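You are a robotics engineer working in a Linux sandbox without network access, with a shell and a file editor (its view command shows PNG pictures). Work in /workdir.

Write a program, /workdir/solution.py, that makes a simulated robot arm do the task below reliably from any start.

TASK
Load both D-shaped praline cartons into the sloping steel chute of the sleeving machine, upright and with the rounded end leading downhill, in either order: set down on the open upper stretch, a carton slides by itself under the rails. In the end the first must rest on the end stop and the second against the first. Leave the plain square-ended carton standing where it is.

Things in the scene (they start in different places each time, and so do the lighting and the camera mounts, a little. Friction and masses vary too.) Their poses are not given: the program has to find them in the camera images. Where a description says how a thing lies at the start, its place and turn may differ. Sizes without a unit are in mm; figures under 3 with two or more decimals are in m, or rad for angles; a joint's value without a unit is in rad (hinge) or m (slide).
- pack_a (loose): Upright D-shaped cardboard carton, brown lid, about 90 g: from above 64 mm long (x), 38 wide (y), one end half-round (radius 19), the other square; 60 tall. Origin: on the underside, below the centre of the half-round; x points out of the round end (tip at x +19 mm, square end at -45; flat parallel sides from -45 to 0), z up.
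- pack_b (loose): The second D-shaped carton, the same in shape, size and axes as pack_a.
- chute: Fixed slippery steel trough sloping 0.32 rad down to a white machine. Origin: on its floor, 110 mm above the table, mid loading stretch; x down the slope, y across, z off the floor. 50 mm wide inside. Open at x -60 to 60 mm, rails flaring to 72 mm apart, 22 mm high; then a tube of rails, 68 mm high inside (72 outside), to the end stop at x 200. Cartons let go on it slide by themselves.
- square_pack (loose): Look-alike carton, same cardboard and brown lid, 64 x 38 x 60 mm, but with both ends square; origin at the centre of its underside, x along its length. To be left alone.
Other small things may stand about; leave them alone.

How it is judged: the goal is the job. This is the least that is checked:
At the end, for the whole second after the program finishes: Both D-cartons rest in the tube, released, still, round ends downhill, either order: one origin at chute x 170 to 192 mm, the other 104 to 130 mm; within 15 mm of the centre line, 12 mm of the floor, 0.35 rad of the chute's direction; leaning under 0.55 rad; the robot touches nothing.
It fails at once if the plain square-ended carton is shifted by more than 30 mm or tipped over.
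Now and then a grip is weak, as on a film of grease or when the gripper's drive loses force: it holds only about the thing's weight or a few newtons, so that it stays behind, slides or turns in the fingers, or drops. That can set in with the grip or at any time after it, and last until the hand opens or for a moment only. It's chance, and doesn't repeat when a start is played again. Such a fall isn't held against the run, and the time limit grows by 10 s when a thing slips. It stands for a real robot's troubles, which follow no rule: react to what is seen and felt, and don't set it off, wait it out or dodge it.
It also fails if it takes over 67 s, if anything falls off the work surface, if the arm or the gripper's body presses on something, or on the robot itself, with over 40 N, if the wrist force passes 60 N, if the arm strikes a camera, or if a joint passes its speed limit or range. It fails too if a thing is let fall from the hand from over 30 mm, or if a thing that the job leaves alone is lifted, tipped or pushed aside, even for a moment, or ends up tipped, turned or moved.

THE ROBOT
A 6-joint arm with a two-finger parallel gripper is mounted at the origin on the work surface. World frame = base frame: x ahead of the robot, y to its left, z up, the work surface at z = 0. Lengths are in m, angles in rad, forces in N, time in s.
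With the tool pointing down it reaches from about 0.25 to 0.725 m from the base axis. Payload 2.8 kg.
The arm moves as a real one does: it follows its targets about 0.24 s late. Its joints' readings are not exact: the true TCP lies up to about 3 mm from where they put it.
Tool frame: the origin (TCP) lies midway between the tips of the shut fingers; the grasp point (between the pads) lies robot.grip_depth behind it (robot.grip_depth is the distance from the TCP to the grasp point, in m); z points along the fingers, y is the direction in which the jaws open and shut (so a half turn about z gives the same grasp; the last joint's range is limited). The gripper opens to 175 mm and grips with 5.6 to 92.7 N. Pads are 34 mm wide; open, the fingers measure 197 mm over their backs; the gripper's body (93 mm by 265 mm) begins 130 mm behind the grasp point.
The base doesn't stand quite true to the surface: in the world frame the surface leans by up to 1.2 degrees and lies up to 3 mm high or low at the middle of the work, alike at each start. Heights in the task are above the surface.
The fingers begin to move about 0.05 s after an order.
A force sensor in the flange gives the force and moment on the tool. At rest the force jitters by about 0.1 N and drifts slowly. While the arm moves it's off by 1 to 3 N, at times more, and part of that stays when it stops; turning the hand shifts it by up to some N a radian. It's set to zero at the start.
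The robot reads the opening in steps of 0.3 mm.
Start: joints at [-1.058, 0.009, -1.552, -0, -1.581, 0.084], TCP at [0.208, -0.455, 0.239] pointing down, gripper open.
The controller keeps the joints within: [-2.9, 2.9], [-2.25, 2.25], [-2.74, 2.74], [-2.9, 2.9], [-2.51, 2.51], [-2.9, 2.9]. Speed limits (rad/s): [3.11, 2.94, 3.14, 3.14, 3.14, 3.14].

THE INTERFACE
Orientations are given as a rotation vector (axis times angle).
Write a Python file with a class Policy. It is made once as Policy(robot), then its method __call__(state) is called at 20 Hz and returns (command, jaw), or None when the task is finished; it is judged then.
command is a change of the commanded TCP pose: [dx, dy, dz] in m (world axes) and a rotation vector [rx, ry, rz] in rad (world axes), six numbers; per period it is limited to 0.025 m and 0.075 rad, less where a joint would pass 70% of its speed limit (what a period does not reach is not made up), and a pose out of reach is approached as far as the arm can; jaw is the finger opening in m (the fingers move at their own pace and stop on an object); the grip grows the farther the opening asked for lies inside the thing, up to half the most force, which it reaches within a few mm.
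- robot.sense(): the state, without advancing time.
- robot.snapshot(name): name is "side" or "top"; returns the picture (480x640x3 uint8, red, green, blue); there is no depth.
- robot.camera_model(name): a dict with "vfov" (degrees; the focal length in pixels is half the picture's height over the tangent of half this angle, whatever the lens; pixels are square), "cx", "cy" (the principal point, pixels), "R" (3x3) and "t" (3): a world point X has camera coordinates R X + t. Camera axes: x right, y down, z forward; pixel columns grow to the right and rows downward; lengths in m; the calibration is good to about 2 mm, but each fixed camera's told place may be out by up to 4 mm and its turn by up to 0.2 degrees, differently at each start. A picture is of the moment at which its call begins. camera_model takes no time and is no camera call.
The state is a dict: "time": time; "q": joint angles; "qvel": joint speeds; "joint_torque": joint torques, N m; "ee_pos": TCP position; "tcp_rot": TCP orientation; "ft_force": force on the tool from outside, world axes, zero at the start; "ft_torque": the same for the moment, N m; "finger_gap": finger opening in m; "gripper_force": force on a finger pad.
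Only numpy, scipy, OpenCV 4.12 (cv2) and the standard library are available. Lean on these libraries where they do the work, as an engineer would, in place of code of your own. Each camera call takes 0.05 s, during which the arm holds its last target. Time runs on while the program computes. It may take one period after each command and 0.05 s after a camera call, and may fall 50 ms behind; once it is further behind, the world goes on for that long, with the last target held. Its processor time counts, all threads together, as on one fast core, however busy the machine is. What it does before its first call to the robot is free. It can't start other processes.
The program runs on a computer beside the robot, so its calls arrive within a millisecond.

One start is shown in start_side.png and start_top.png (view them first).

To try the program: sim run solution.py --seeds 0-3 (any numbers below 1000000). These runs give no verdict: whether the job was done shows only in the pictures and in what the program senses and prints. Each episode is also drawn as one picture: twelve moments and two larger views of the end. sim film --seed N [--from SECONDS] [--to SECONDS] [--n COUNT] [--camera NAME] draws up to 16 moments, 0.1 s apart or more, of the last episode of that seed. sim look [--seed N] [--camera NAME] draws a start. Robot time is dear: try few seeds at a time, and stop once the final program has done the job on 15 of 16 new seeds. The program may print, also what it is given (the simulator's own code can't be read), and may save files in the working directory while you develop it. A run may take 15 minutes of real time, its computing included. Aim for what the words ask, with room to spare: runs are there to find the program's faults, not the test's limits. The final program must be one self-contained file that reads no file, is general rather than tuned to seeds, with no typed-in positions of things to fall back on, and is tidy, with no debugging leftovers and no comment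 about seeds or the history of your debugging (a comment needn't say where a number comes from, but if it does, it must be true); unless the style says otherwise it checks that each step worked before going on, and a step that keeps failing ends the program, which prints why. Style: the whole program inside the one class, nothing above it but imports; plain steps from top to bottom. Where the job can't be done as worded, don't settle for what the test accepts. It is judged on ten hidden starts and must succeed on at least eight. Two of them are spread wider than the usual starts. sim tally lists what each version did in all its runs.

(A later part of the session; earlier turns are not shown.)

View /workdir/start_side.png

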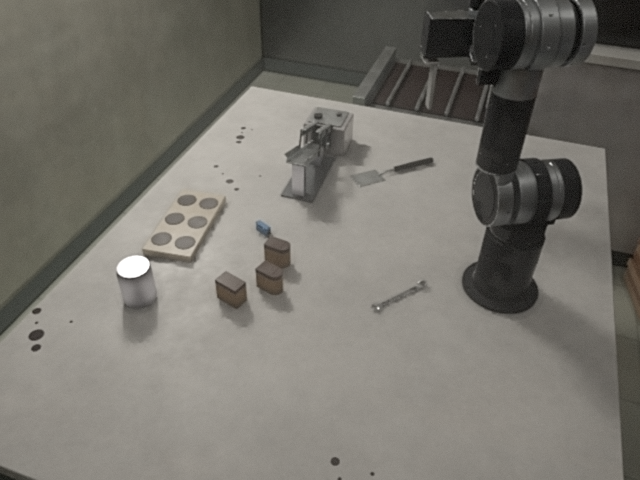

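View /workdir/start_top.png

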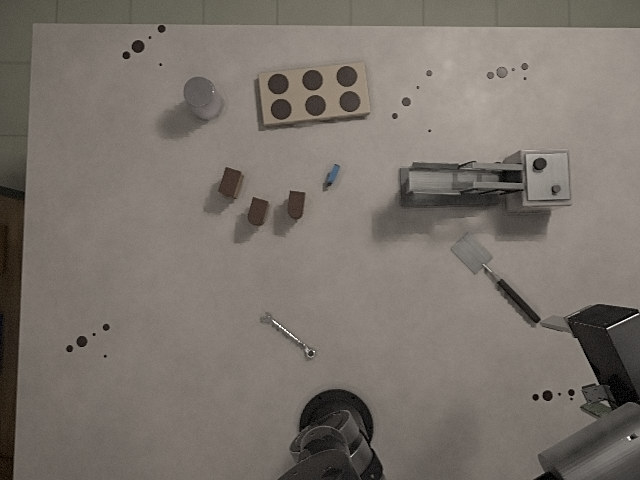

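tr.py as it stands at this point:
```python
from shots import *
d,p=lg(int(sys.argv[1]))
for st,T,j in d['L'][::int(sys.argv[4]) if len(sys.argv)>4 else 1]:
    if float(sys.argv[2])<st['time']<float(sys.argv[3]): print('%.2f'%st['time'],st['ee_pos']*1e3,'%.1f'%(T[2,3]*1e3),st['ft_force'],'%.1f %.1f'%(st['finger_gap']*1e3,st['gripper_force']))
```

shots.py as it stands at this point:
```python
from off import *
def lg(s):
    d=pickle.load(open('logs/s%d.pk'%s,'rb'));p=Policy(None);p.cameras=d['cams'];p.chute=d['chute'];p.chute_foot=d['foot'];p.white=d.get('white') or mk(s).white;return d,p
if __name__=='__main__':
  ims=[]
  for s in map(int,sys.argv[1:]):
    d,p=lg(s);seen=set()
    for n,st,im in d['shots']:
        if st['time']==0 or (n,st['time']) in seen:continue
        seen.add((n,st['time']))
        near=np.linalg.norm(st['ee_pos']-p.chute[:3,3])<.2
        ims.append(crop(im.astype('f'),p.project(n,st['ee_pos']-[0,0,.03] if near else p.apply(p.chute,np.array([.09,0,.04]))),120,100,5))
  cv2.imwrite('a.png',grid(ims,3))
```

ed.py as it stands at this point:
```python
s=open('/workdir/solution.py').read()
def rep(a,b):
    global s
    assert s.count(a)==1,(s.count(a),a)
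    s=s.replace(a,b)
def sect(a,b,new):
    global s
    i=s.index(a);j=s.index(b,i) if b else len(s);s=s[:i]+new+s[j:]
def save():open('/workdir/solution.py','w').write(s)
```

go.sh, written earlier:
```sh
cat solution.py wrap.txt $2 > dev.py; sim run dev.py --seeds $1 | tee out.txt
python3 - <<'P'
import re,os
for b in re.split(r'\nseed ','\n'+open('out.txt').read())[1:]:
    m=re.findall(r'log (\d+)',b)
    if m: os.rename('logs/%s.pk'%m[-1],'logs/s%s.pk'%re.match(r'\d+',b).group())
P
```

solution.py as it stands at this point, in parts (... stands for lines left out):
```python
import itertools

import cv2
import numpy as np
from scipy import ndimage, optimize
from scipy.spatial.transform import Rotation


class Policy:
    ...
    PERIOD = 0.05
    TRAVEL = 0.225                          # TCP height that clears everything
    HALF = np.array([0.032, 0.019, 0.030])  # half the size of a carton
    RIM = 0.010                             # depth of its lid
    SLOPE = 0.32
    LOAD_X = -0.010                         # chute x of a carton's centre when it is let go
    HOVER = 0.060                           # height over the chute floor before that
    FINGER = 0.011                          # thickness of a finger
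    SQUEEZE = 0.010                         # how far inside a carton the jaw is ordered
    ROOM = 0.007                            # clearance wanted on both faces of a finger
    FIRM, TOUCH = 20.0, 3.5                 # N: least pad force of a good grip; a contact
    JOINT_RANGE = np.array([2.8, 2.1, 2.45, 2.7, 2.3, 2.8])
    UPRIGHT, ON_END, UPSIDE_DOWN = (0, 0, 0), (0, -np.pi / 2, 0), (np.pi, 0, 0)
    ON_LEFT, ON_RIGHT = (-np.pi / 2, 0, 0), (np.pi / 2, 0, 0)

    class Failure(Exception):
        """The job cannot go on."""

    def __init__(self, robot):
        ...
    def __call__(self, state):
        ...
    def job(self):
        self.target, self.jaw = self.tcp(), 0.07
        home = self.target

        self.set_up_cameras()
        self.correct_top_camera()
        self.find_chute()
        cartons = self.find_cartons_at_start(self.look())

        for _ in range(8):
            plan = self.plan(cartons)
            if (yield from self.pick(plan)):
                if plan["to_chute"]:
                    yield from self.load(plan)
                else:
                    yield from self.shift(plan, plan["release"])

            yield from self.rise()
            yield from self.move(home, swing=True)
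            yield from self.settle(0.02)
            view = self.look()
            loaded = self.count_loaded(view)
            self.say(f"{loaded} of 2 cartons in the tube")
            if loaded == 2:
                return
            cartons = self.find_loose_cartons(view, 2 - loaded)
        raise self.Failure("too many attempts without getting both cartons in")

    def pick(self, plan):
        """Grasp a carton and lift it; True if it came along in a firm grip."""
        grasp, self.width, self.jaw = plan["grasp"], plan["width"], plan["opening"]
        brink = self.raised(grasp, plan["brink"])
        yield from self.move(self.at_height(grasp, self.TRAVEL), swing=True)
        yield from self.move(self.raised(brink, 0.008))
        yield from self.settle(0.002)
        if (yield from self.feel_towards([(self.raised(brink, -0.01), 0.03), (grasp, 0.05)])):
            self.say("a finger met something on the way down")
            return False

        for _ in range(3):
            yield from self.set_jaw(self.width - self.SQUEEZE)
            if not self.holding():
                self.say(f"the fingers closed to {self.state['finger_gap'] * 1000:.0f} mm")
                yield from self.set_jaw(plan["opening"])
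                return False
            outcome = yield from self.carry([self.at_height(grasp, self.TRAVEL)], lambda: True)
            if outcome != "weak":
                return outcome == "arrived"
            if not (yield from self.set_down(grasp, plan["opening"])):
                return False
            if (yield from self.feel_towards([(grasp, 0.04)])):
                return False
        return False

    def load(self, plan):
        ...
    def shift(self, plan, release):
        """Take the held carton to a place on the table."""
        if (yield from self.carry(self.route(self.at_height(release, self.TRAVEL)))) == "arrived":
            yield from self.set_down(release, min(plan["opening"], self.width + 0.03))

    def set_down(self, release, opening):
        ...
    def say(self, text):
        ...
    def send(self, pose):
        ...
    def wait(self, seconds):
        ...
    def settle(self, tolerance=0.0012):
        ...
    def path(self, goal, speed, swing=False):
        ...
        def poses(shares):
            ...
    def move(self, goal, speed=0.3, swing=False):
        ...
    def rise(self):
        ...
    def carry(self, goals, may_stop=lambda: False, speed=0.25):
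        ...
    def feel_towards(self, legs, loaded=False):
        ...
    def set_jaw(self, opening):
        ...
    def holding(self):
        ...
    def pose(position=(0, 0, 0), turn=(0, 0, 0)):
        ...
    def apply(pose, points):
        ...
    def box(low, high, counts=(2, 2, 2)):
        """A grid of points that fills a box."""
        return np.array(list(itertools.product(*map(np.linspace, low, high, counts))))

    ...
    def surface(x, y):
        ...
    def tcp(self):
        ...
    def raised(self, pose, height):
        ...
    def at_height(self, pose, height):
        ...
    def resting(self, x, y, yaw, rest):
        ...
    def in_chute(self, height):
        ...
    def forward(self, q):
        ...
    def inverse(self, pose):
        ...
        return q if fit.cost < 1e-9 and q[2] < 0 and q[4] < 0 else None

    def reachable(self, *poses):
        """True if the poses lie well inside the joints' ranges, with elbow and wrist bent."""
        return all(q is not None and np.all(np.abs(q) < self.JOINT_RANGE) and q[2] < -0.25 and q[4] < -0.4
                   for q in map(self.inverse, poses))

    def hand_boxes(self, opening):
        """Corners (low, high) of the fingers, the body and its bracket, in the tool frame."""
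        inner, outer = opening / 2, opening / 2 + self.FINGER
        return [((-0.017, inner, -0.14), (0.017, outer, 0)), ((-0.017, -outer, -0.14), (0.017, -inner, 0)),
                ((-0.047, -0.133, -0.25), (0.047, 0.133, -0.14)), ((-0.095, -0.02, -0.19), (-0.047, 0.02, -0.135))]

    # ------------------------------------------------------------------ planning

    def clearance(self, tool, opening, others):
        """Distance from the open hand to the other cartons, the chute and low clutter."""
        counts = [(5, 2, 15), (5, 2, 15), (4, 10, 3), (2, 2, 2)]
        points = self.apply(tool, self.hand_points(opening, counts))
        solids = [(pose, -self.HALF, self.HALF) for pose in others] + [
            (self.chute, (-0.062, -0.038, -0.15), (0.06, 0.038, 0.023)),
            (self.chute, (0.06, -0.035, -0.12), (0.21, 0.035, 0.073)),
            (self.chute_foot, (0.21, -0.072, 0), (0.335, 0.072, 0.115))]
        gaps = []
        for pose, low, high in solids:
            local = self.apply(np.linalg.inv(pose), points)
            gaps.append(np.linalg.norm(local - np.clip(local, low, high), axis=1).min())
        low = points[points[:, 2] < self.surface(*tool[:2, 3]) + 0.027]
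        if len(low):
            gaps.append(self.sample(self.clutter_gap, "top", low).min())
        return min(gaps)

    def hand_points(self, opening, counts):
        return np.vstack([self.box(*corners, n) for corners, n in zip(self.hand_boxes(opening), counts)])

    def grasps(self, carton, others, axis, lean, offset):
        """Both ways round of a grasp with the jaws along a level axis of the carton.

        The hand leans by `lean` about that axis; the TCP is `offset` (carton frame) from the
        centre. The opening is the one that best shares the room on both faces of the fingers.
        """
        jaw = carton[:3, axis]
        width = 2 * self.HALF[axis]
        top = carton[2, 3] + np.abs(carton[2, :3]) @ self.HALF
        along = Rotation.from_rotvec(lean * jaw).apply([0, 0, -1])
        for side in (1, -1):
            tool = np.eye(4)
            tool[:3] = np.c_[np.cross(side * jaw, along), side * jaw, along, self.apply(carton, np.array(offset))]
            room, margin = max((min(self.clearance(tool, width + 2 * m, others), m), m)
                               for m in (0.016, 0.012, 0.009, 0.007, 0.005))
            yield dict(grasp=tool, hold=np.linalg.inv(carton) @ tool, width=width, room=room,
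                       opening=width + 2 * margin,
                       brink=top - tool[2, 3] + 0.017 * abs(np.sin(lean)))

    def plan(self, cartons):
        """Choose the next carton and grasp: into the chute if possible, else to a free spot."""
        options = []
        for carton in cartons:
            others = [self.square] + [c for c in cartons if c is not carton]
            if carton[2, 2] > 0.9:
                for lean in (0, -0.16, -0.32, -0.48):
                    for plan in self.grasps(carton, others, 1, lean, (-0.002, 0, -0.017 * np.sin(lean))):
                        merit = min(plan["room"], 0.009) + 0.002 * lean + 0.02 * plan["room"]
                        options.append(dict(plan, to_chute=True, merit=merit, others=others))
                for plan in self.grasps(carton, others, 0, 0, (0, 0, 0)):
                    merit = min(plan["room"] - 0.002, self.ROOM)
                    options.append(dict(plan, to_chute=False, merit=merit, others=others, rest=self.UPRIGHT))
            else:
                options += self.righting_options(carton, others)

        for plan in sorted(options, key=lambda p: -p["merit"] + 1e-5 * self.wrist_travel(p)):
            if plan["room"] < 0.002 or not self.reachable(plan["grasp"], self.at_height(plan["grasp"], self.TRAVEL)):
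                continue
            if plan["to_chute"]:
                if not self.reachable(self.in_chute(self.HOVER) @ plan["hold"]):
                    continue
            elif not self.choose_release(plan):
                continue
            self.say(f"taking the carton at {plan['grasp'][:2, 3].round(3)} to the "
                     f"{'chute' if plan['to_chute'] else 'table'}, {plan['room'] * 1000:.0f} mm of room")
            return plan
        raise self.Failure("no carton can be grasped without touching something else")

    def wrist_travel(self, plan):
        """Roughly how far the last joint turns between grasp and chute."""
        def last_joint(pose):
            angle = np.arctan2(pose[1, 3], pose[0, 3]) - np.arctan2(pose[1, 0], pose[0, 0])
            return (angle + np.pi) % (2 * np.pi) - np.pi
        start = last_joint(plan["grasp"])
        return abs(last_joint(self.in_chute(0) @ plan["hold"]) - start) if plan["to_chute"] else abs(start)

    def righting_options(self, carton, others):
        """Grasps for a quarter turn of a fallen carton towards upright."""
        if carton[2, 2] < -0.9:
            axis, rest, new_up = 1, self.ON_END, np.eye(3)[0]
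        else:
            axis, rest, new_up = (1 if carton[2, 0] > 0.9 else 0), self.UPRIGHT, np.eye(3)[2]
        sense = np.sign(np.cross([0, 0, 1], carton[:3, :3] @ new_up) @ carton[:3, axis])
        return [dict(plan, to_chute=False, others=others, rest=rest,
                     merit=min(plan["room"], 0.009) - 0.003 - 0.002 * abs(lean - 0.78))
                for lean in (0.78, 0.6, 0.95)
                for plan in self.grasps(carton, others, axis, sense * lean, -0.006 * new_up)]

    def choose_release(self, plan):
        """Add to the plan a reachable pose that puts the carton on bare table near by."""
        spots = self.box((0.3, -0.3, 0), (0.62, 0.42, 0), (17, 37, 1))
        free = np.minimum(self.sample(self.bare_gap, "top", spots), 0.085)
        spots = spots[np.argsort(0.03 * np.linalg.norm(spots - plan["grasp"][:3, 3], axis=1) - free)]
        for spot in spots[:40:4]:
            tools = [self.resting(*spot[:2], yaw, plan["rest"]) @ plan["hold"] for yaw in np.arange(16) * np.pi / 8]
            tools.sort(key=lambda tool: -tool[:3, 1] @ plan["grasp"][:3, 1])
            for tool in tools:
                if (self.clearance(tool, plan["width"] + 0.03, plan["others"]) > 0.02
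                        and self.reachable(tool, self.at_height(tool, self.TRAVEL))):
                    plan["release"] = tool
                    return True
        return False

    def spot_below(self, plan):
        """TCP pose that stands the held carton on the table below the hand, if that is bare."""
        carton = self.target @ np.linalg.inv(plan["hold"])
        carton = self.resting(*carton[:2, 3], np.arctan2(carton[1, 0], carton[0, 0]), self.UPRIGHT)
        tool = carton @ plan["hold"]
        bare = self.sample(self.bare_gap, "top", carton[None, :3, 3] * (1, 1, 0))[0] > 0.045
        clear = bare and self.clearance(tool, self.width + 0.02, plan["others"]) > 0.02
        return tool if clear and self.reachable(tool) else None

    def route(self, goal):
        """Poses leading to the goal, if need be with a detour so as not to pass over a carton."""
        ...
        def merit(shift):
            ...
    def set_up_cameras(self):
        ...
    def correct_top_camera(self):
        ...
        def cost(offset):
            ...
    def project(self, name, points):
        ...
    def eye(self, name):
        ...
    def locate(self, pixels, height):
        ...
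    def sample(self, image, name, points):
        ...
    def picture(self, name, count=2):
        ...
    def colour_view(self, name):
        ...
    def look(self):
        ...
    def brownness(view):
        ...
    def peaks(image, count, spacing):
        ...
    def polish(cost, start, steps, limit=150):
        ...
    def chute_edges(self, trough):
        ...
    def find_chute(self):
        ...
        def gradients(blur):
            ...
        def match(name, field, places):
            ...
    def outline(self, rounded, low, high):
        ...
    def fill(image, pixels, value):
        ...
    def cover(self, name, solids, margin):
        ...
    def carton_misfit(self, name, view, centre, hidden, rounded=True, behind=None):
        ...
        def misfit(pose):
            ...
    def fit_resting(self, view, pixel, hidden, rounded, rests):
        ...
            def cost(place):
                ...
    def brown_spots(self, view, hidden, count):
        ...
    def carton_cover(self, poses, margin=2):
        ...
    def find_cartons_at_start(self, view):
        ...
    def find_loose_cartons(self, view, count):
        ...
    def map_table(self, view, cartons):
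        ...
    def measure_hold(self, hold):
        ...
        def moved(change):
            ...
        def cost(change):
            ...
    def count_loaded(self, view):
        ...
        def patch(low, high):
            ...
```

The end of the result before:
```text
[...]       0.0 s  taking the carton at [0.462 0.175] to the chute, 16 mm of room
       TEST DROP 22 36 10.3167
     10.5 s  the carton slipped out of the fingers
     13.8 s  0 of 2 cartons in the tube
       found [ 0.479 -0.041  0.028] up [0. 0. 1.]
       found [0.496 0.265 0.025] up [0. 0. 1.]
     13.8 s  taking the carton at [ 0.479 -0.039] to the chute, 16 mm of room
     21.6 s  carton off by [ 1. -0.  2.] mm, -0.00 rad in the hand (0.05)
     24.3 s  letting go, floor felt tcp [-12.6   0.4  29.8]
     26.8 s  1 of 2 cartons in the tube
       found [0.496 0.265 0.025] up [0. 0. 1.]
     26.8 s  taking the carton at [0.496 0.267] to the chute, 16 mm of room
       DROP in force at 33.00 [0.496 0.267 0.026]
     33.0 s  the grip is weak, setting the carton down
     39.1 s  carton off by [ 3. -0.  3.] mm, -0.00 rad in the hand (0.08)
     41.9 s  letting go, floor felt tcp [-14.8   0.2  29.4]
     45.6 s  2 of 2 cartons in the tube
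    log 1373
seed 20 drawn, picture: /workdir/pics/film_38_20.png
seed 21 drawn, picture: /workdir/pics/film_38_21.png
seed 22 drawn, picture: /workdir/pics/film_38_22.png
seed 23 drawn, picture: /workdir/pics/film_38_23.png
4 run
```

```bash
cd /workdir; python3 tr.py 20 20.7 21.5; cat > rec.py <<'E'
from shots import *
class Rp:
    def __init__(s,sh):s.sh=sh;s.k=0
    def snapshot(s,n):
        c=[im for m,_,im in s.sh if m==n];s.k+=1;return c[s.k%len(c)]
def at(s,t):
    d,p=lg(s);p.state=d['shots'][0][1];p.robot=Rp([x for x in d['shots'] if x[1]['time']==0]);p.find_cartons_at_start(p.look())
    t=min({x[1]['time'] for x in d['shots']},key=lambda u:abs(u-t));sh=[x for x in d['shots'] if x[1]['time']==t];p.robot=Rp(sh);p.state=sh[0][1];p.target=p.tcp()
    v=p.look();return p,p.find_loose_cartons(v,2-p.count_loaded(v))
if __name__=='__main__':
  ims=[]
  for a in sys.argv[1:]:
    s,t=a.split(':');p,cs=at(int(s),float(t));c=cs[-1] if cs[-1][2,2]<.9 else cs[0]
    for n in p.cameras:ims.append(draw(p,p.picture(n),n,[(x,1) for x in cs]+[(p.square,0)],p.project(n,c[:3,3]),120,120,5))
    ims.append(draw(p,np.dstack([p.clutter_gap*3000]*3),'top',[(x,1) for x in cs],p.project('top',c[:3,3]),120,120,5))
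    for o in p.righting_options(c,[p.square]):print(o['room'],o['grasp'][:3,2]*10,p.inverse(o['grasp']),p.inverse(p.at_height(o['grasp'],p.TRAVEL)),p.choose_release(o))
  cv2.imwrite('a.png',grid(ims,3))
E
python3 rec.py 20:31.1 21:44.9; python3 tr.py 21 49 50.5
```

View /workdir/a.png

```text
20.74 [488.5  36.3  27. ] 28.8 [ 1.5 -0.1 -0.9] 37.8 46.3
20.79 [488.5  36.3  27. ] 32.4 [ 1.6  0.3 -1.2] 37.8 46.3
20.84 [488.4  36.3  27.2] 37.7 [ 1.   0.3 -1.2] 37.8 46.3
20.89 [488.3  36.3  27.7] 44.7 [ 0.6 -0.2 -1.6] 37.8 31.5
20.94 [488.1  36.2  28.9] 53.6 [ 1.3 -0.1 -1.5] 37.8 28.2
20.99 [488.   36.2  31.2] 64.2 [ 1.5 -0.2 -2.3] 37.8 27.9
21.04 [487.9  36.2  34.8] 76.6 [ 1.5 -0.3 -1.8] 37.8 27.8
21.09 [488.   36.2  40. ] 88.9 [ 1.8 -0.1 -1.9] 37.8 27.8
21.14 [488.2  36.2  46.7] 101.3 [ 1.9  0.7 -1.9] 37.8 27.8
21.19 [488.5  36.3  54.9] 113.7 [ 0.7  0.1 -2. ] 37.8 27.8
21.24 [488.9  36.4  64.4] 126.0 [ 0.8  0.9 -2.9] 37.8 27.8
21.29 [489.2  36.4  74.7] 138.4 [ 1.5  0.2 -1.4] 37.8 27.8
21.34 [489.5  36.4  85.7] 150.8 [ 0.6  1.  -0.4] 37.8 27.8
21.39 [489.7  36.5  97.1] 163.1 [ 1.  -0.2 -1.1] 37.8 27.8
21.44 [489.9  36.5 108.8] 175.5 [ 1.2  1.9 -2.5] 37.8 27.8
21.49 [490.   36.5 120.8] 187.9 [ 1.7  2.6 -1.7] 37.8 27.8
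0.016 [ 6.4  3.  -7.1] [ 1.  -0.7 -2.9 -1.1 -0.4 -1.7] [ 1.1 -1.  -2.5 -0.5 -1.  -2.3] True
0.016 [ 6.4  3.  -7.1] [ 1.  -0.7 -2.9 -1.1 -0.4  1.4] [ 1.1 -1.  -2.5 -0.5 -1.   0.8] True
0.016 [ 5.1  2.4 -8.3] [ 1.  -0.5 -2.7 -0.6 -0.5 -2.2] [ 1.  -0.7 -2.3 -0.3 -1.1 -2.5] True
0.016 [ 5.1  2.4 -8.3] [ 1.  -0.5 -2.7 -0.6 -0.5  0.9] [ 1.  -0.7 -2.3 -0.3 -1.1  0.6] True
0.016 [ 7.3  3.5 -5.8] None [ 1.2 -1.2 -2.7 -0.8 -1.  -2.1] True
0.016 [ 7.3  3.5 -5.8] None [ 1.2 -1.2 -2.7 -0.8 -1.   1. ] True
0.0 [ 5.1  4.8 -7.1] [-0.7 -0.2 -2.4  0.9 -1.  -2. ] [-0.7 -0.5 -2.2  0.8 -1.4 -1.5] True
0.0 [ 5.1  4.8 -7.1] [-0.7 -0.2 -2.4  0.9 -1.   1.2] [-0.7 -0.5 -2.2  0.8 -1.4  1.6] True
0.005274212881825384 [ 4.1  3.9 -8.3] [-0.5 -0.3 -2.4  0.7 -1.  -1.6] [-0.5 -0.5 -2.1  0.6 -1.4 -1.3] True
0.005274212881825384 [ 4.1  3.9 -8.3] [-0.5 -0.3 -2.4  0.7 -1.   1.5] [-0.5 -0.5 -2.1  0.6 -1.4  1.8] True
0.0 [ 5.9  5.6 -5.8] [-0.8  0.  -2.4  1.1 -1.2 -2.3] [-0.8 -0.5 -2.3  1.  -1.5 -1.7] True
0.0 [ 5.9  5.6 -5.8] [-0.8  0.  -2.4  1.1 -1.2  0.9] [-0.8 -0.5 -2.3  1.  -1.5  1.4] True
49.04 [437.5 -16.8  51.9] 44.9 [-1.8  1.2  1.3] 96.1 0.0
49.09 [437.4 -16.7  50.8] 43.5 [-1.6  1.1  1.1] 96.1 0.0
49.14 [437.4 -16.7  49.6] 42.1 [-1.4  0.2  0.7] 96.1 0.0
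49.19 [437.3 -16.6  48.3] 40.8 [-1.2  0.9  0.9] 96.1 0.0
49.24 [437.3 -16.5  47. ] 39.4 [-1.1  1.1  0.8] 96.1 0.0
49.29 [437.3 -16.4  45.7] 38.0 [-0.9  0.8  0.9] 96.1 0.0
49.34 [437.3 -16.4  44.4] 36.6 [-1.6  1.1  0.9] 96.1 0.0
49.39 [437.3 -16.3  43. ] 35.2 [-1.4  0.9  1.1] 96.1 0.0
49.44 [437.3 -16.2  41.7] 32.9 [-1.5  1.3  0.8] 96.1 0.0
49.49 [437.3 -16.2  40.3] 30.6 [-1.1  0.8  0.7] 96.1 0.0
49.54 [437.3 -16.1  38.9] 28.2 [-1.5  1.1  1.1] 96.1 0.0
49.59 [437.4 -16.1  37.4] 25.9 [-1.   1.1  1.1] 96.1 0.0
49.64 [437.4 -16.   35.6] 23.6 [-1.2  0.7  1.4] 96.1 0.0
49.69 [437.4 -15.9  33.7] 21.3 [-1.6  1.4  1.5] 96.1 0.0
49.74 [437.4 -15.8  31.6] 18.9 [-1.2  1.7  1.7] 96.1 0.0
49.79 [437.4 -15.9  29.4] 16.6 [-1.5  1.1  1. ] 96.1 0.0
49.84 [437.4 -16.   27.2] 16.6 [-1.6  1.   0.9] 96.1 0.0
49.89 [437.3 -16.2  24.9] 16.6 [-1.1  1.4  1.2] 96.1 0.0
49.94 [437.2 -16.3  22.7] 16.6 [-1.7  1.4  0.5] 96.1 0.0
49.99 [437.1 -16.3  20.9] 16.6 [-1.5  1.5 -0.2] 96.1 0.0
50.04 [437.  -16.4  19.5] 16.6 [-1.1  1.2  0.8] 96.1 0.0
50.09 [437.2 -16.4  18.8] 16.6 [0.7 3.9 3.3] 96.1 0.0
50.14 [437.5 -16.4  18.6] 16.6 [1.5 4.6 3.9] 96.1 0.0
50.19 [437.7 -16.5  18.4] 18.9 [1.7 5.  4.4] 96.1 0.0
50.24 [437.9 -16.5  18.2] 21.0 [1.6 5.4 4.7] 96.1 0.0
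50.29 [437.9 -16.6  18.2] 25.2 [2.  5.5 4.6] 96.1 0.0
50.34 [437.9 -16.6  18.2] 31.5 [2.2 5.9 4.8] 96.1 0.0
50.39 [438.  -16.7  18.3] 39.9 [2.7 6.9 3.4] 96.1 0.0
50.44 [437.8 -16.5  19.1] 50.4 [2.3 4.  1.5] 96.1 0.0
50.49 [436.9 -15.7  21. ] 63.0 [-0.8  1.4 -1.5] 96.1 0.0
```

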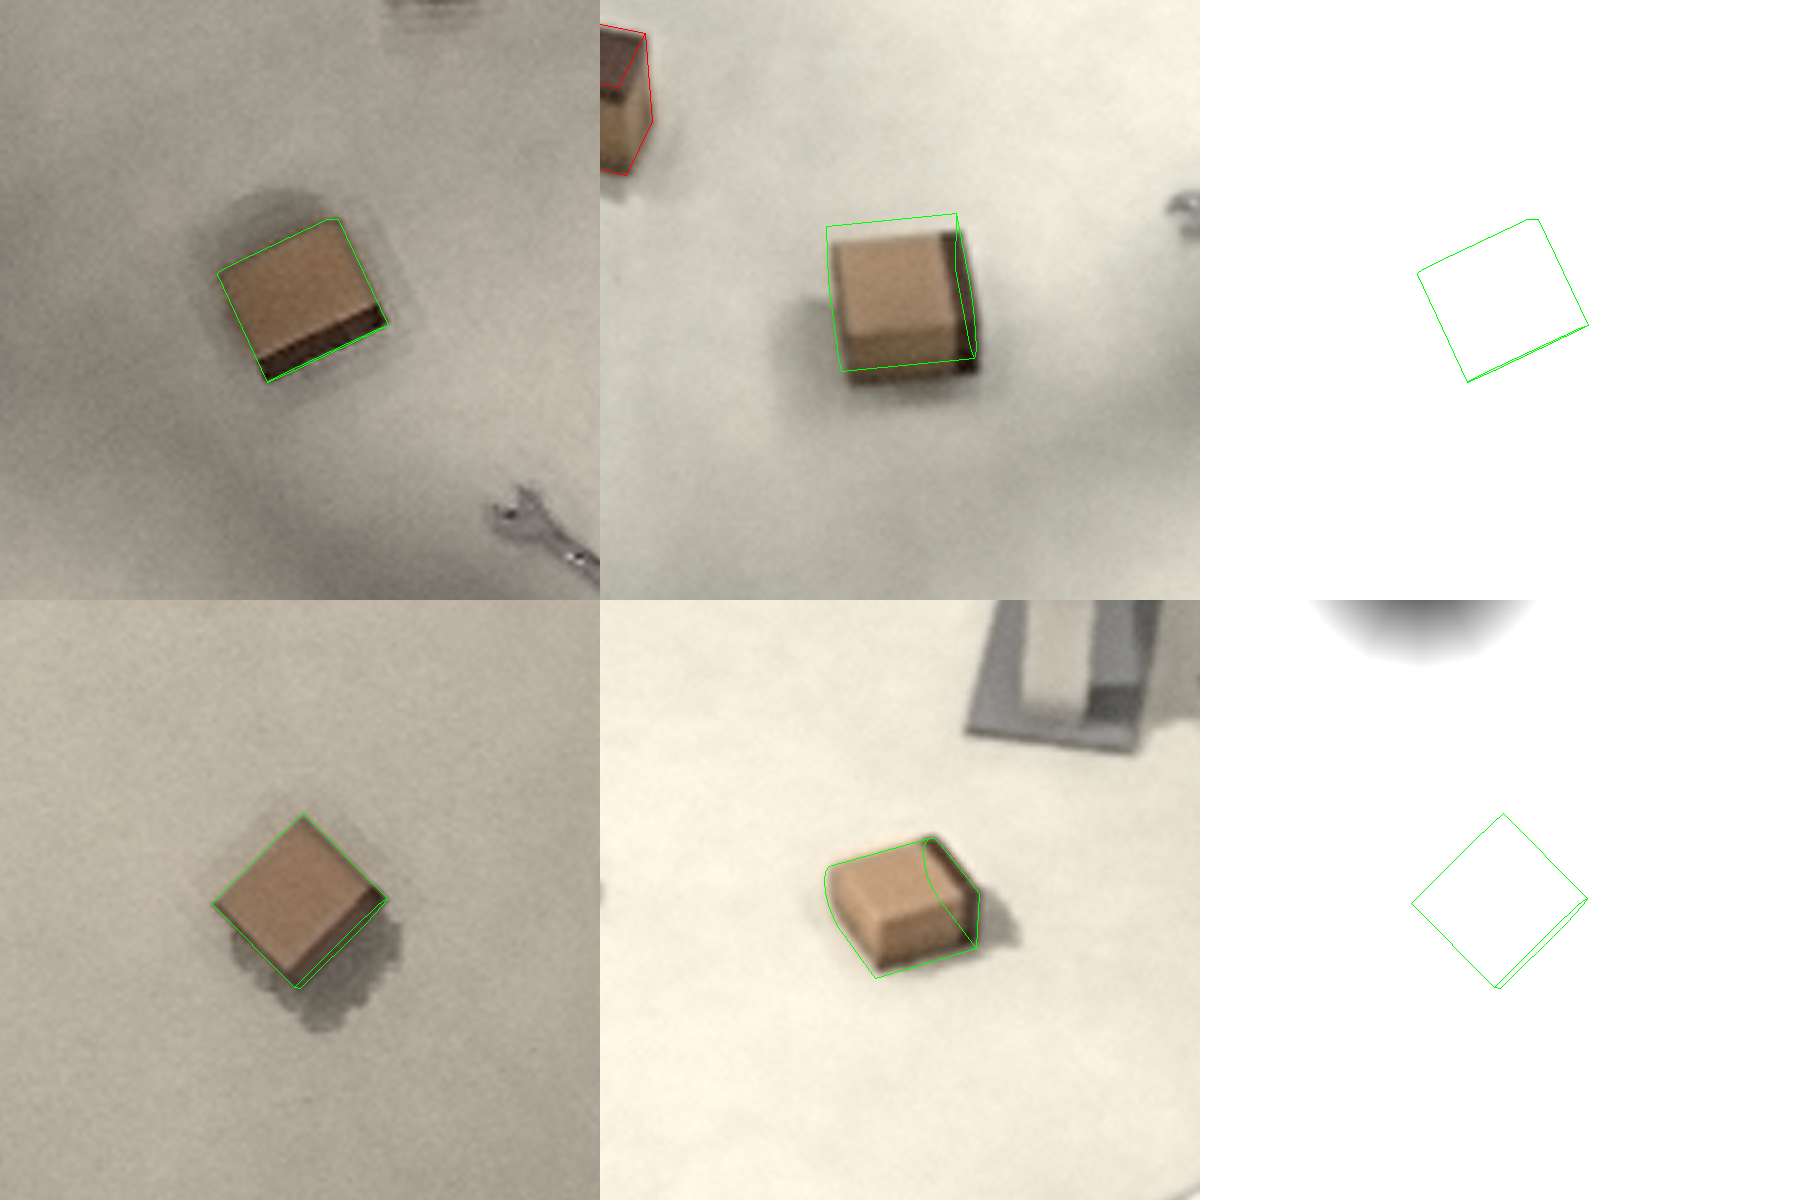

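```bash
cd /workdir; python3 - <<'E'
from ed import *
sect("    def hand_boxes","    def spot_below",'''    def hand_boxes(self, opening):
        """Corners (low, high) of the fingers, the body, its bracket and the wrist, in the tool frame."""
        inner, outer = opening / 2, opening / 2 + self.FINGER
        return [((-0.017, inner, -0.14), (0.017, outer, 0)), ((-0.017, -outer, -0.14), (0.017, -inner, 0)),
                ((-0.053, -0.14, -0.26), (0.053, 0.14, -0.13)), ((-0.1, -0.025, -0.2), (-0.05, 0.025, -0.125)),
                ((-0.07, -0.07, -0.47), (0.07, 0.07, -0.26))]

    # ------------------------------------------------------------------ planning

    def plan(self, cartons):
        """Choose the next carton and grasp: into the chute if possible, else to a free spot."""
        options = []
        for carton in cartons:
            others = [self.square] + [c for c in cartons if c is not carton]
            options += self.onward_options(carton, others) + self.shifting_options(carton, others)

        for plan in sorted(options, key=lambda plan: -plan["merit"]):
            if self.feasible(plan) and (plan["to_chute"] or self.choose_release(plan)):
                self.say(f"taking the carton at {plan['grasp'][:2, 3].round(3)} to the "
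                         f"{'chute' if plan['to_chute'] else 'table'}, {plan['room'] * 1000:.0f} mm of room")
                return plan
        raise self.Failure("no carton is within reach and clear of other things")

    def onward_options(self, carton, others):
        """Grasps that load an upright carton, or give a fallen one a quarter turn towards upright."""
        if carton[2, 2] > 0.8:
            return [dict(plan, to_chute=True, merit=plan["merit"] + 0.002 * lean - 2e-5 * self.wrist_travel(plan))
                    for lean in (0, -0.16, -0.32, -0.48)
                    for plan in self.grasps(carton, others, 1, lean, (-0.002, 0, -0.017 * np.sin(lean)))]
        if carton[2, 2] < -0.8:
            axis, rest, new_up = 1, self.ON_END, np.eye(3)[0]
        else:
            axis, rest, new_up = (1 if carton[2, 0] > 0.8 else 0), self.UPRIGHT, np.eye(3)[2]
        sense = np.sign(np.cross([0, 0, 1], carton[:3, :3] @ new_up) @ carton[:3, axis])
        return [dict(plan, rest=rest, merit=plan["merit"] - 0.001 - 0.001 * abs(lean - 0.78))
                for lean in (0.78, 0.6, 0.95, 0.45, 0.33)
                for plan in self.grasps(carton, others, axis, sense * lean, -0.004 * new_up)]

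    def shifting_options(self, carton, others):
        """Grasps that only move a carton, as it lies, to where there is more room."""
        rest = Rotation.from_matrix(carton[:3, :3]).as_rotvec()
        axes = [0] if carton[2, 2] > 0.8 else np.argsort(np.abs(carton[2, :3]))[:2]
        return [dict(plan, rest=rest, shifting=True, merit=plan["merit"] - 0.0035)
                for axis in axes for plan in self.grasps(carton, others, axis, 0, (0, 0, 0))]

    def grasps(self, carton, others, axis, lean, offset):
        """Both ways round of a grasp with the jaws along a level axis of the carton.

        The hand leans by `lean` about that axis; the TCP is `offset` (carton frame) from the
        centre. The opening is the one that best shares the room on both faces of the fingers.
        """
        jaw, width = carton[:3, axis], 2 * self.HALF[axis]
        top = carton[2, 3] + np.abs(carton[2, :3]) @ self.HALF
        along = Rotation.from_rotvec(lean * jaw).apply([0, 0, -1])
        for side in (1, -1):
            tool = np.eye(4)
            tool[:3] = np.c_[np.cross(side * jaw, along), side * jaw, along, self.apply(carton, np.array(offset))]
            widest = 0.016
            gap = self.clearance(tool, width + 2 * widest, others)
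            room, margin = (widest, widest) if gap > widest else max(
                (min(self.clearance(tool, width + 2 * m, others), m), m) for m in (0.012, 0.009, 0.007, 0.005))
            yield dict(grasp=tool, hold=np.linalg.inv(carton) @ tool, others=others, to_chute=False, shifting=False,
                       width=width, opening=width + 2 * margin, room=room, merit=min(room, self.ROOM) + 0.02 * room,
                       brink=top - tool[2, 3] + 0.017 * abs(np.sin(lean)))

    def clearance(self, tool, opening, others):
        """Distance from the open hand to the other cartons, the chute, low clutter and (for its body) the table."""
        counts = [(6, 2, 18), (6, 2, 18), (8, 18, 8), (4, 3, 4), (5, 5, 7)]
        parts = [self.apply(tool, self.box(*corners, n)) for corners, n in zip(self.hand_boxes(opening), counts)]
        points, table = np.vstack(parts), self.surface(*tool[:2, 3])
        solids = [(pose, -self.HALF, self.HALF) for pose in others] + [
            (self.chute, (-0.062, -0.038, -0.15), (0.06, 0.038, 0.023)),
            (self.chute, (0.06, -0.035, -0.12), (0.21, 0.035, 0.073)),
            (self.chute_foot, (0.21, -0.072, 0), (0.335, 0.072, 0.115))]
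        gaps = [np.vstack(parts[2:])[:, 2].min() - table]
        for pose, low, high in solids:
            local = self.apply(np.linalg.inv(pose), points)
            gaps.append(np.linalg.norm(local - np.clip(local, low, high), axis=1).min())
        gaps += list(self.sample(self.clutter_gap, "top", points[points[:, 2] < table + 0.027]))
        return min(gaps)

    def feasible(self, plan):
        grasp = plan["grasp"]
        poses = [grasp, self.at_height(grasp, self.TRAVEL)]
        if plan["to_chute"]:
            poses.append(self.in_chute(self.HOVER) @ plan["hold"])
        tried = any(np.allclose(grasp, blocked, atol=0.05) for blocked in self.blocked)
        return plan["room"] > 0.003 and not tried and self.reachable(*poses)

    def wrist_travel(self, plan):
        """Roughly how far the last joint turns between grasp and chute."""
        def last_joint(pose):
            angle = np.arctan2(pose[1, 3], pose[0, 3]) - np.arctan2(pose[1, 0], pose[0, 0])
            return (angle + np.pi) % (2 * np.pi) - np.pi
        return abs(last_joint(self.in_chute(0) @ plan["hold"]) - last_joint(plan["grasp"]))

    def choose_release(self, plan):
        """Add to the plan a pose that puts the carton on bare table near by, fit for the next grasp."""
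        spots = self.box((0.36, -0.2, 0), (0.6, 0.42, 0), (13, 32, 1))
        free = np.minimum(self.sample(self.bare_gap, "top", spots), 0.085)
        spots = spots[np.argsort(0.03 * np.linalg.norm(spots - plan["grasp"][:3, 3], axis=1) - free)]
        for spot in spots[:60:6]:
            cartons = [self.resting(*spot[:2], yaw, plan["rest"]) for yaw in np.arange(12) * np.pi / 6]
            cartons.sort(key=lambda carton: -np.trace((carton @ plan["hold"])[:3, :3].T @ plan["grasp"][:3, :3]))
            for carton in cartons:
                tool = carton @ plan["hold"]
                if self.clearance(tool, plan["opening"], plan["others"]) < 0.012:
                    continue
                if not self.reachable(tool, self.at_height(tool, self.TRAVEL)):
                    continue
                if not plan["shifting"] or any(onward["room"] >= self.ROOM and self.feasible(onward)
                                               for onward in self.onward_options(carton, plan["others"])):
                    plan["release"] = tool
                    return True
        return False

''')
rep("ROOM = 0.007 ","ROOM = 0.009 ")
rep("return np.array(list(itertools.product(*map(np.linspace, low, high, counts))))","return np.stack(np.meshgrid(*map(np.linspace, low, high, counts)), axis=-1).reshape(-1, len(low))")
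rep("import itertools\n\n","")
rep("        self.target, self.jaw = self.tcp(), 0.07\n","        self.target, self.jaw, self.blocked = self.tcp(), 0.07, []\n")
rep('''on the way down")
''','''on the way down")
            self.blocked.append(grasp)
''')
rep("2.8, 2.1, 2.45,","2.8, 2.1, 2.5,")
rep('self.set_down(release, min(plan["opening"], self.width + 0.03))','self.set_down(release, plan["opening"])')
save()
E
cat > pl.py <<'E'
from rec import *
for a in sys.argv[1:]:
    s,t=a.split(':');p,cs=at(int(s),float(t));p.blocked=[];t=time.process_time();o=p.plan(cs);print(time.process_time()-t,o['shifting'],o['grasp'][:3,2]*10,o['release'][:3,2]*10,o['release'][:3,3]*1e3,p.inverse(o['grasp']),p.inverse(o['release']))
E
OMP_NUM_THREADS=1 python3 pl.py 20:31.1 21:44.9
cat > tip.txt <<'E'
Dev=Policy
class Policy(Dev):
    done=False
    def plan(s,cs):
        if s.done: return super().plan(cs)
        s.done=True; rng=np.random.default_rng(); c=cs[0]; others=[s.square,cs[1]]
        kind=KINDS[int(abs(s.square[0,3])*1e4)%len(KINDS)]
        for c,o in((cs[0],cs[1]),(cs[1],cs[0])):
          for rest,axis in {'side':((s.ON_LEFT,0),(s.ON_RIGHT,0)),'end':((s.ON_END,1),)}[kind]:
            up=s.pose(turn=rest)[2,:3]; sense=np.sign(np.cross([0,0,1],c[:3,:3]@up)@c[:3,axis])
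            for p in s.grasps(c,[s.square,o],axis,sense*.78,(0,0,0)):
                p['rest']=rest
                if p['room']>.008 and s.feasible(p) and s.choose_release(p): print('   TEST lay',kind); return p
        return super().plan(cs)
    def find_loose_cartons(s,v,c):
        r=super().find_loose_cartons(v,c)
        for p in r: print('   found',p[:3,3].round(3),'up',p[2,:3].round(1))
        return r
E
(echo "KINDS=['side']"; cat tip.txt) > d2.txt; (echo "KINDS=['end']"; cat tip.txt) > d3.txt;bash go.sh 20-21 d2.txt;bash go.sh 22 d3.txt
```

```text
 31.1 s  taking the carton at [0.4 0.3] to the table, 16 mm of room
0.15149240499999994 False [ 3.9  1.9 -9. ] [-7.8  4.5 -4.3] [380.  420.   20.3] [ 0.9 -0.4 -2.5 -0.3 -0.7  0.7] [ 0.4  1.1 -1.   0.8 -1.9  0.8]
 44.9 s  taking the carton at [ 0.4 -0. ] to the table, 16 mm of room
0.23325162000000077 False [ 2.3  2.2 -9.5] [-4.7  8.2 -3.2] [440.  160.   22.2] [-0.2 -0.2 -2.3  0.3 -1.  -1.1] [-0.2  1.  -1.3  0.8 -1.9  0.6]
seed 20: ran (65.31 s, 2.71 s of it while the program computed)
  peaks (forces smoothed over 0.04 s; joint_speed as a share of its limit): {'wrist_N': 25.32, 'joint_speed': 0.52}
  printed:
      0.0 s  chute at [ 0.487 -0.111], heading 4.78
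       TEST lay side
     17.6 s  0 of 2 cartons in the tube
       found [0.488 0.038 0.027] up [0. 0. 1.]
       found [0.362 0.24  0.015] up [ 0. -1.  0.]
     17.6 s  taking the carton at [0.488 0.036] to the chute, 16 mm of room
     27.3 s  carton off by [3. 2. 0.] mm, -0.00 rad in the hand (0.07)
     29.9 s  letting go, floor felt tcp [-15.1  -1.3  30.4]
     33.5 s  1 of 2 cartons in the tube
       found [0.362 0.24  0.015] up [ 0. -1.  0.]
     33.5 s  taking the carton at [0.358 0.24 ] to the table, 16 mm of room
     48.8 s  1 of 2 cartons in the tube
       found [0.423 0.124 0.027] up [0. 0. 1.]
     48.8 s  taking the carton at [0.425 0.125] to the chute, 16 mm of room
     57.4 s  carton off by [6. 2. 0.] mm, -0.00 rad in the hand (0.08)
     60.1 s  letting go, floor felt tcp [-17.8  -1.5  30.6]
     63.7 s  2 of 2 cartons in the tube
    log 10436
seed 21: ran (67.83 s, 2.58 s of it while the program computed)
  peaks (forces smoothed over 0.04 s; joint_speed as a share of its limit): {'wrist_N': 22.88, 'joint_speed': 0.48}
  printed:
      0.0 s  chute at [ 0.405 -0.254], heading 4.84
       TEST lay side
       DROP in force at 7.12 [0.507 0.003 0.028]
      7.1 s  the grip is weak, setting the carton down
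     19.1 s  0 of 2 cartons in the tube
       found [ 0.562 -0.119  0.017] up [ 0. -1.  0.]
       found [0.497 0.137 0.026] up [0. 0. 1.]
     19.1 s  taking the carton at [0.499 0.137] to the chute, 16 mm of room
     28.6 s  carton off by [6. 0. 1.] mm, -0.00 rad in the hand (0.07)
     31.3 s  letting go, floor felt tcp [-18.3  -0.1  29.8]
     35.0 s  1 of 2 cartons in the tube
       found [ 0.562 -0.119  0.017] up [ 0. -1.  0.]
     35.0 s  taking the carton at [ 0.564 -0.122] to the table, 16 mm of room
     51.9 s  1 of 2 cartons in the tube
       found [ 0.482 -0.023  0.028] up [0. 0. 1.]
     51.9 s  taking the carton at [ 0.481 -0.025] to the chute, 16 mm of room
     61.3 s  carton off by [ 3. -0.  4.] mm, 0.00 rad in the hand (0.08)
     64.0 s  letting go, floor felt tcp [-15.3   0.2  29.8]
    log 10437
     66.3 s  2 of 2 cartons in the tube
    log 10437
seed 20 drawn, picture: /workdir/pics/film_40_20.png
seed 21 drawn, picture: /workdir/pics/film_40_21.png
2 run
seed 22: stopped at 67.00 s: out of time (67.0 s, 1.78 s of it while the program computed)
  peaks (forces smoothed over 0.04 s; joint_speed as a share of its limit): {'wrist_N': 25.24, 'joint_speed': 0.4}
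  printed:
      0.0 s  chute at [ 0.528 -0.26 ], heading 4.81
       TEST lay end
     17.9 s  0 of 2 cartons in the tube
       found [0.503 0.344 0.027] up [1. 0. 0.]
       found [0.501 0.148 0.026] up [0. 0. 1.]
     17.9 s  taking the carton at [0.499 0.149] to the chute, 16 mm of room
     28.5 s  carton off by [1. 1. 0.] mm, 0.00 rad in the hand (0.06)
     31.2 s  letting go, floor felt tcp [-12.4  -1.   30. ]
     34.8 s  1 of 2 cartons in the tube
       found [0.503 0.344 0.027] up [1. 0. 0.]
     34.8 s  taking the carton at [0.506 0.342] to the table, 16 mm of room
     51.9 s  1 of 2 cartons in the tube
       found [0.384 0.419 0.024] up [0. 0. 1.]
     51.9 s  taking the carton at [0.382 0.42 ] to the chute, 16 mm of room
     63.1 s  carton off by [0. 1. 0.] mm, -0.00 rad in the hand (0.07)
     65.7 s  letting go, floor felt tcp [-12.3  -0.9  30.4]
    log 14301
seed 22 drawn, picture: /workdir/pics/film_41_22.png
1 run
```

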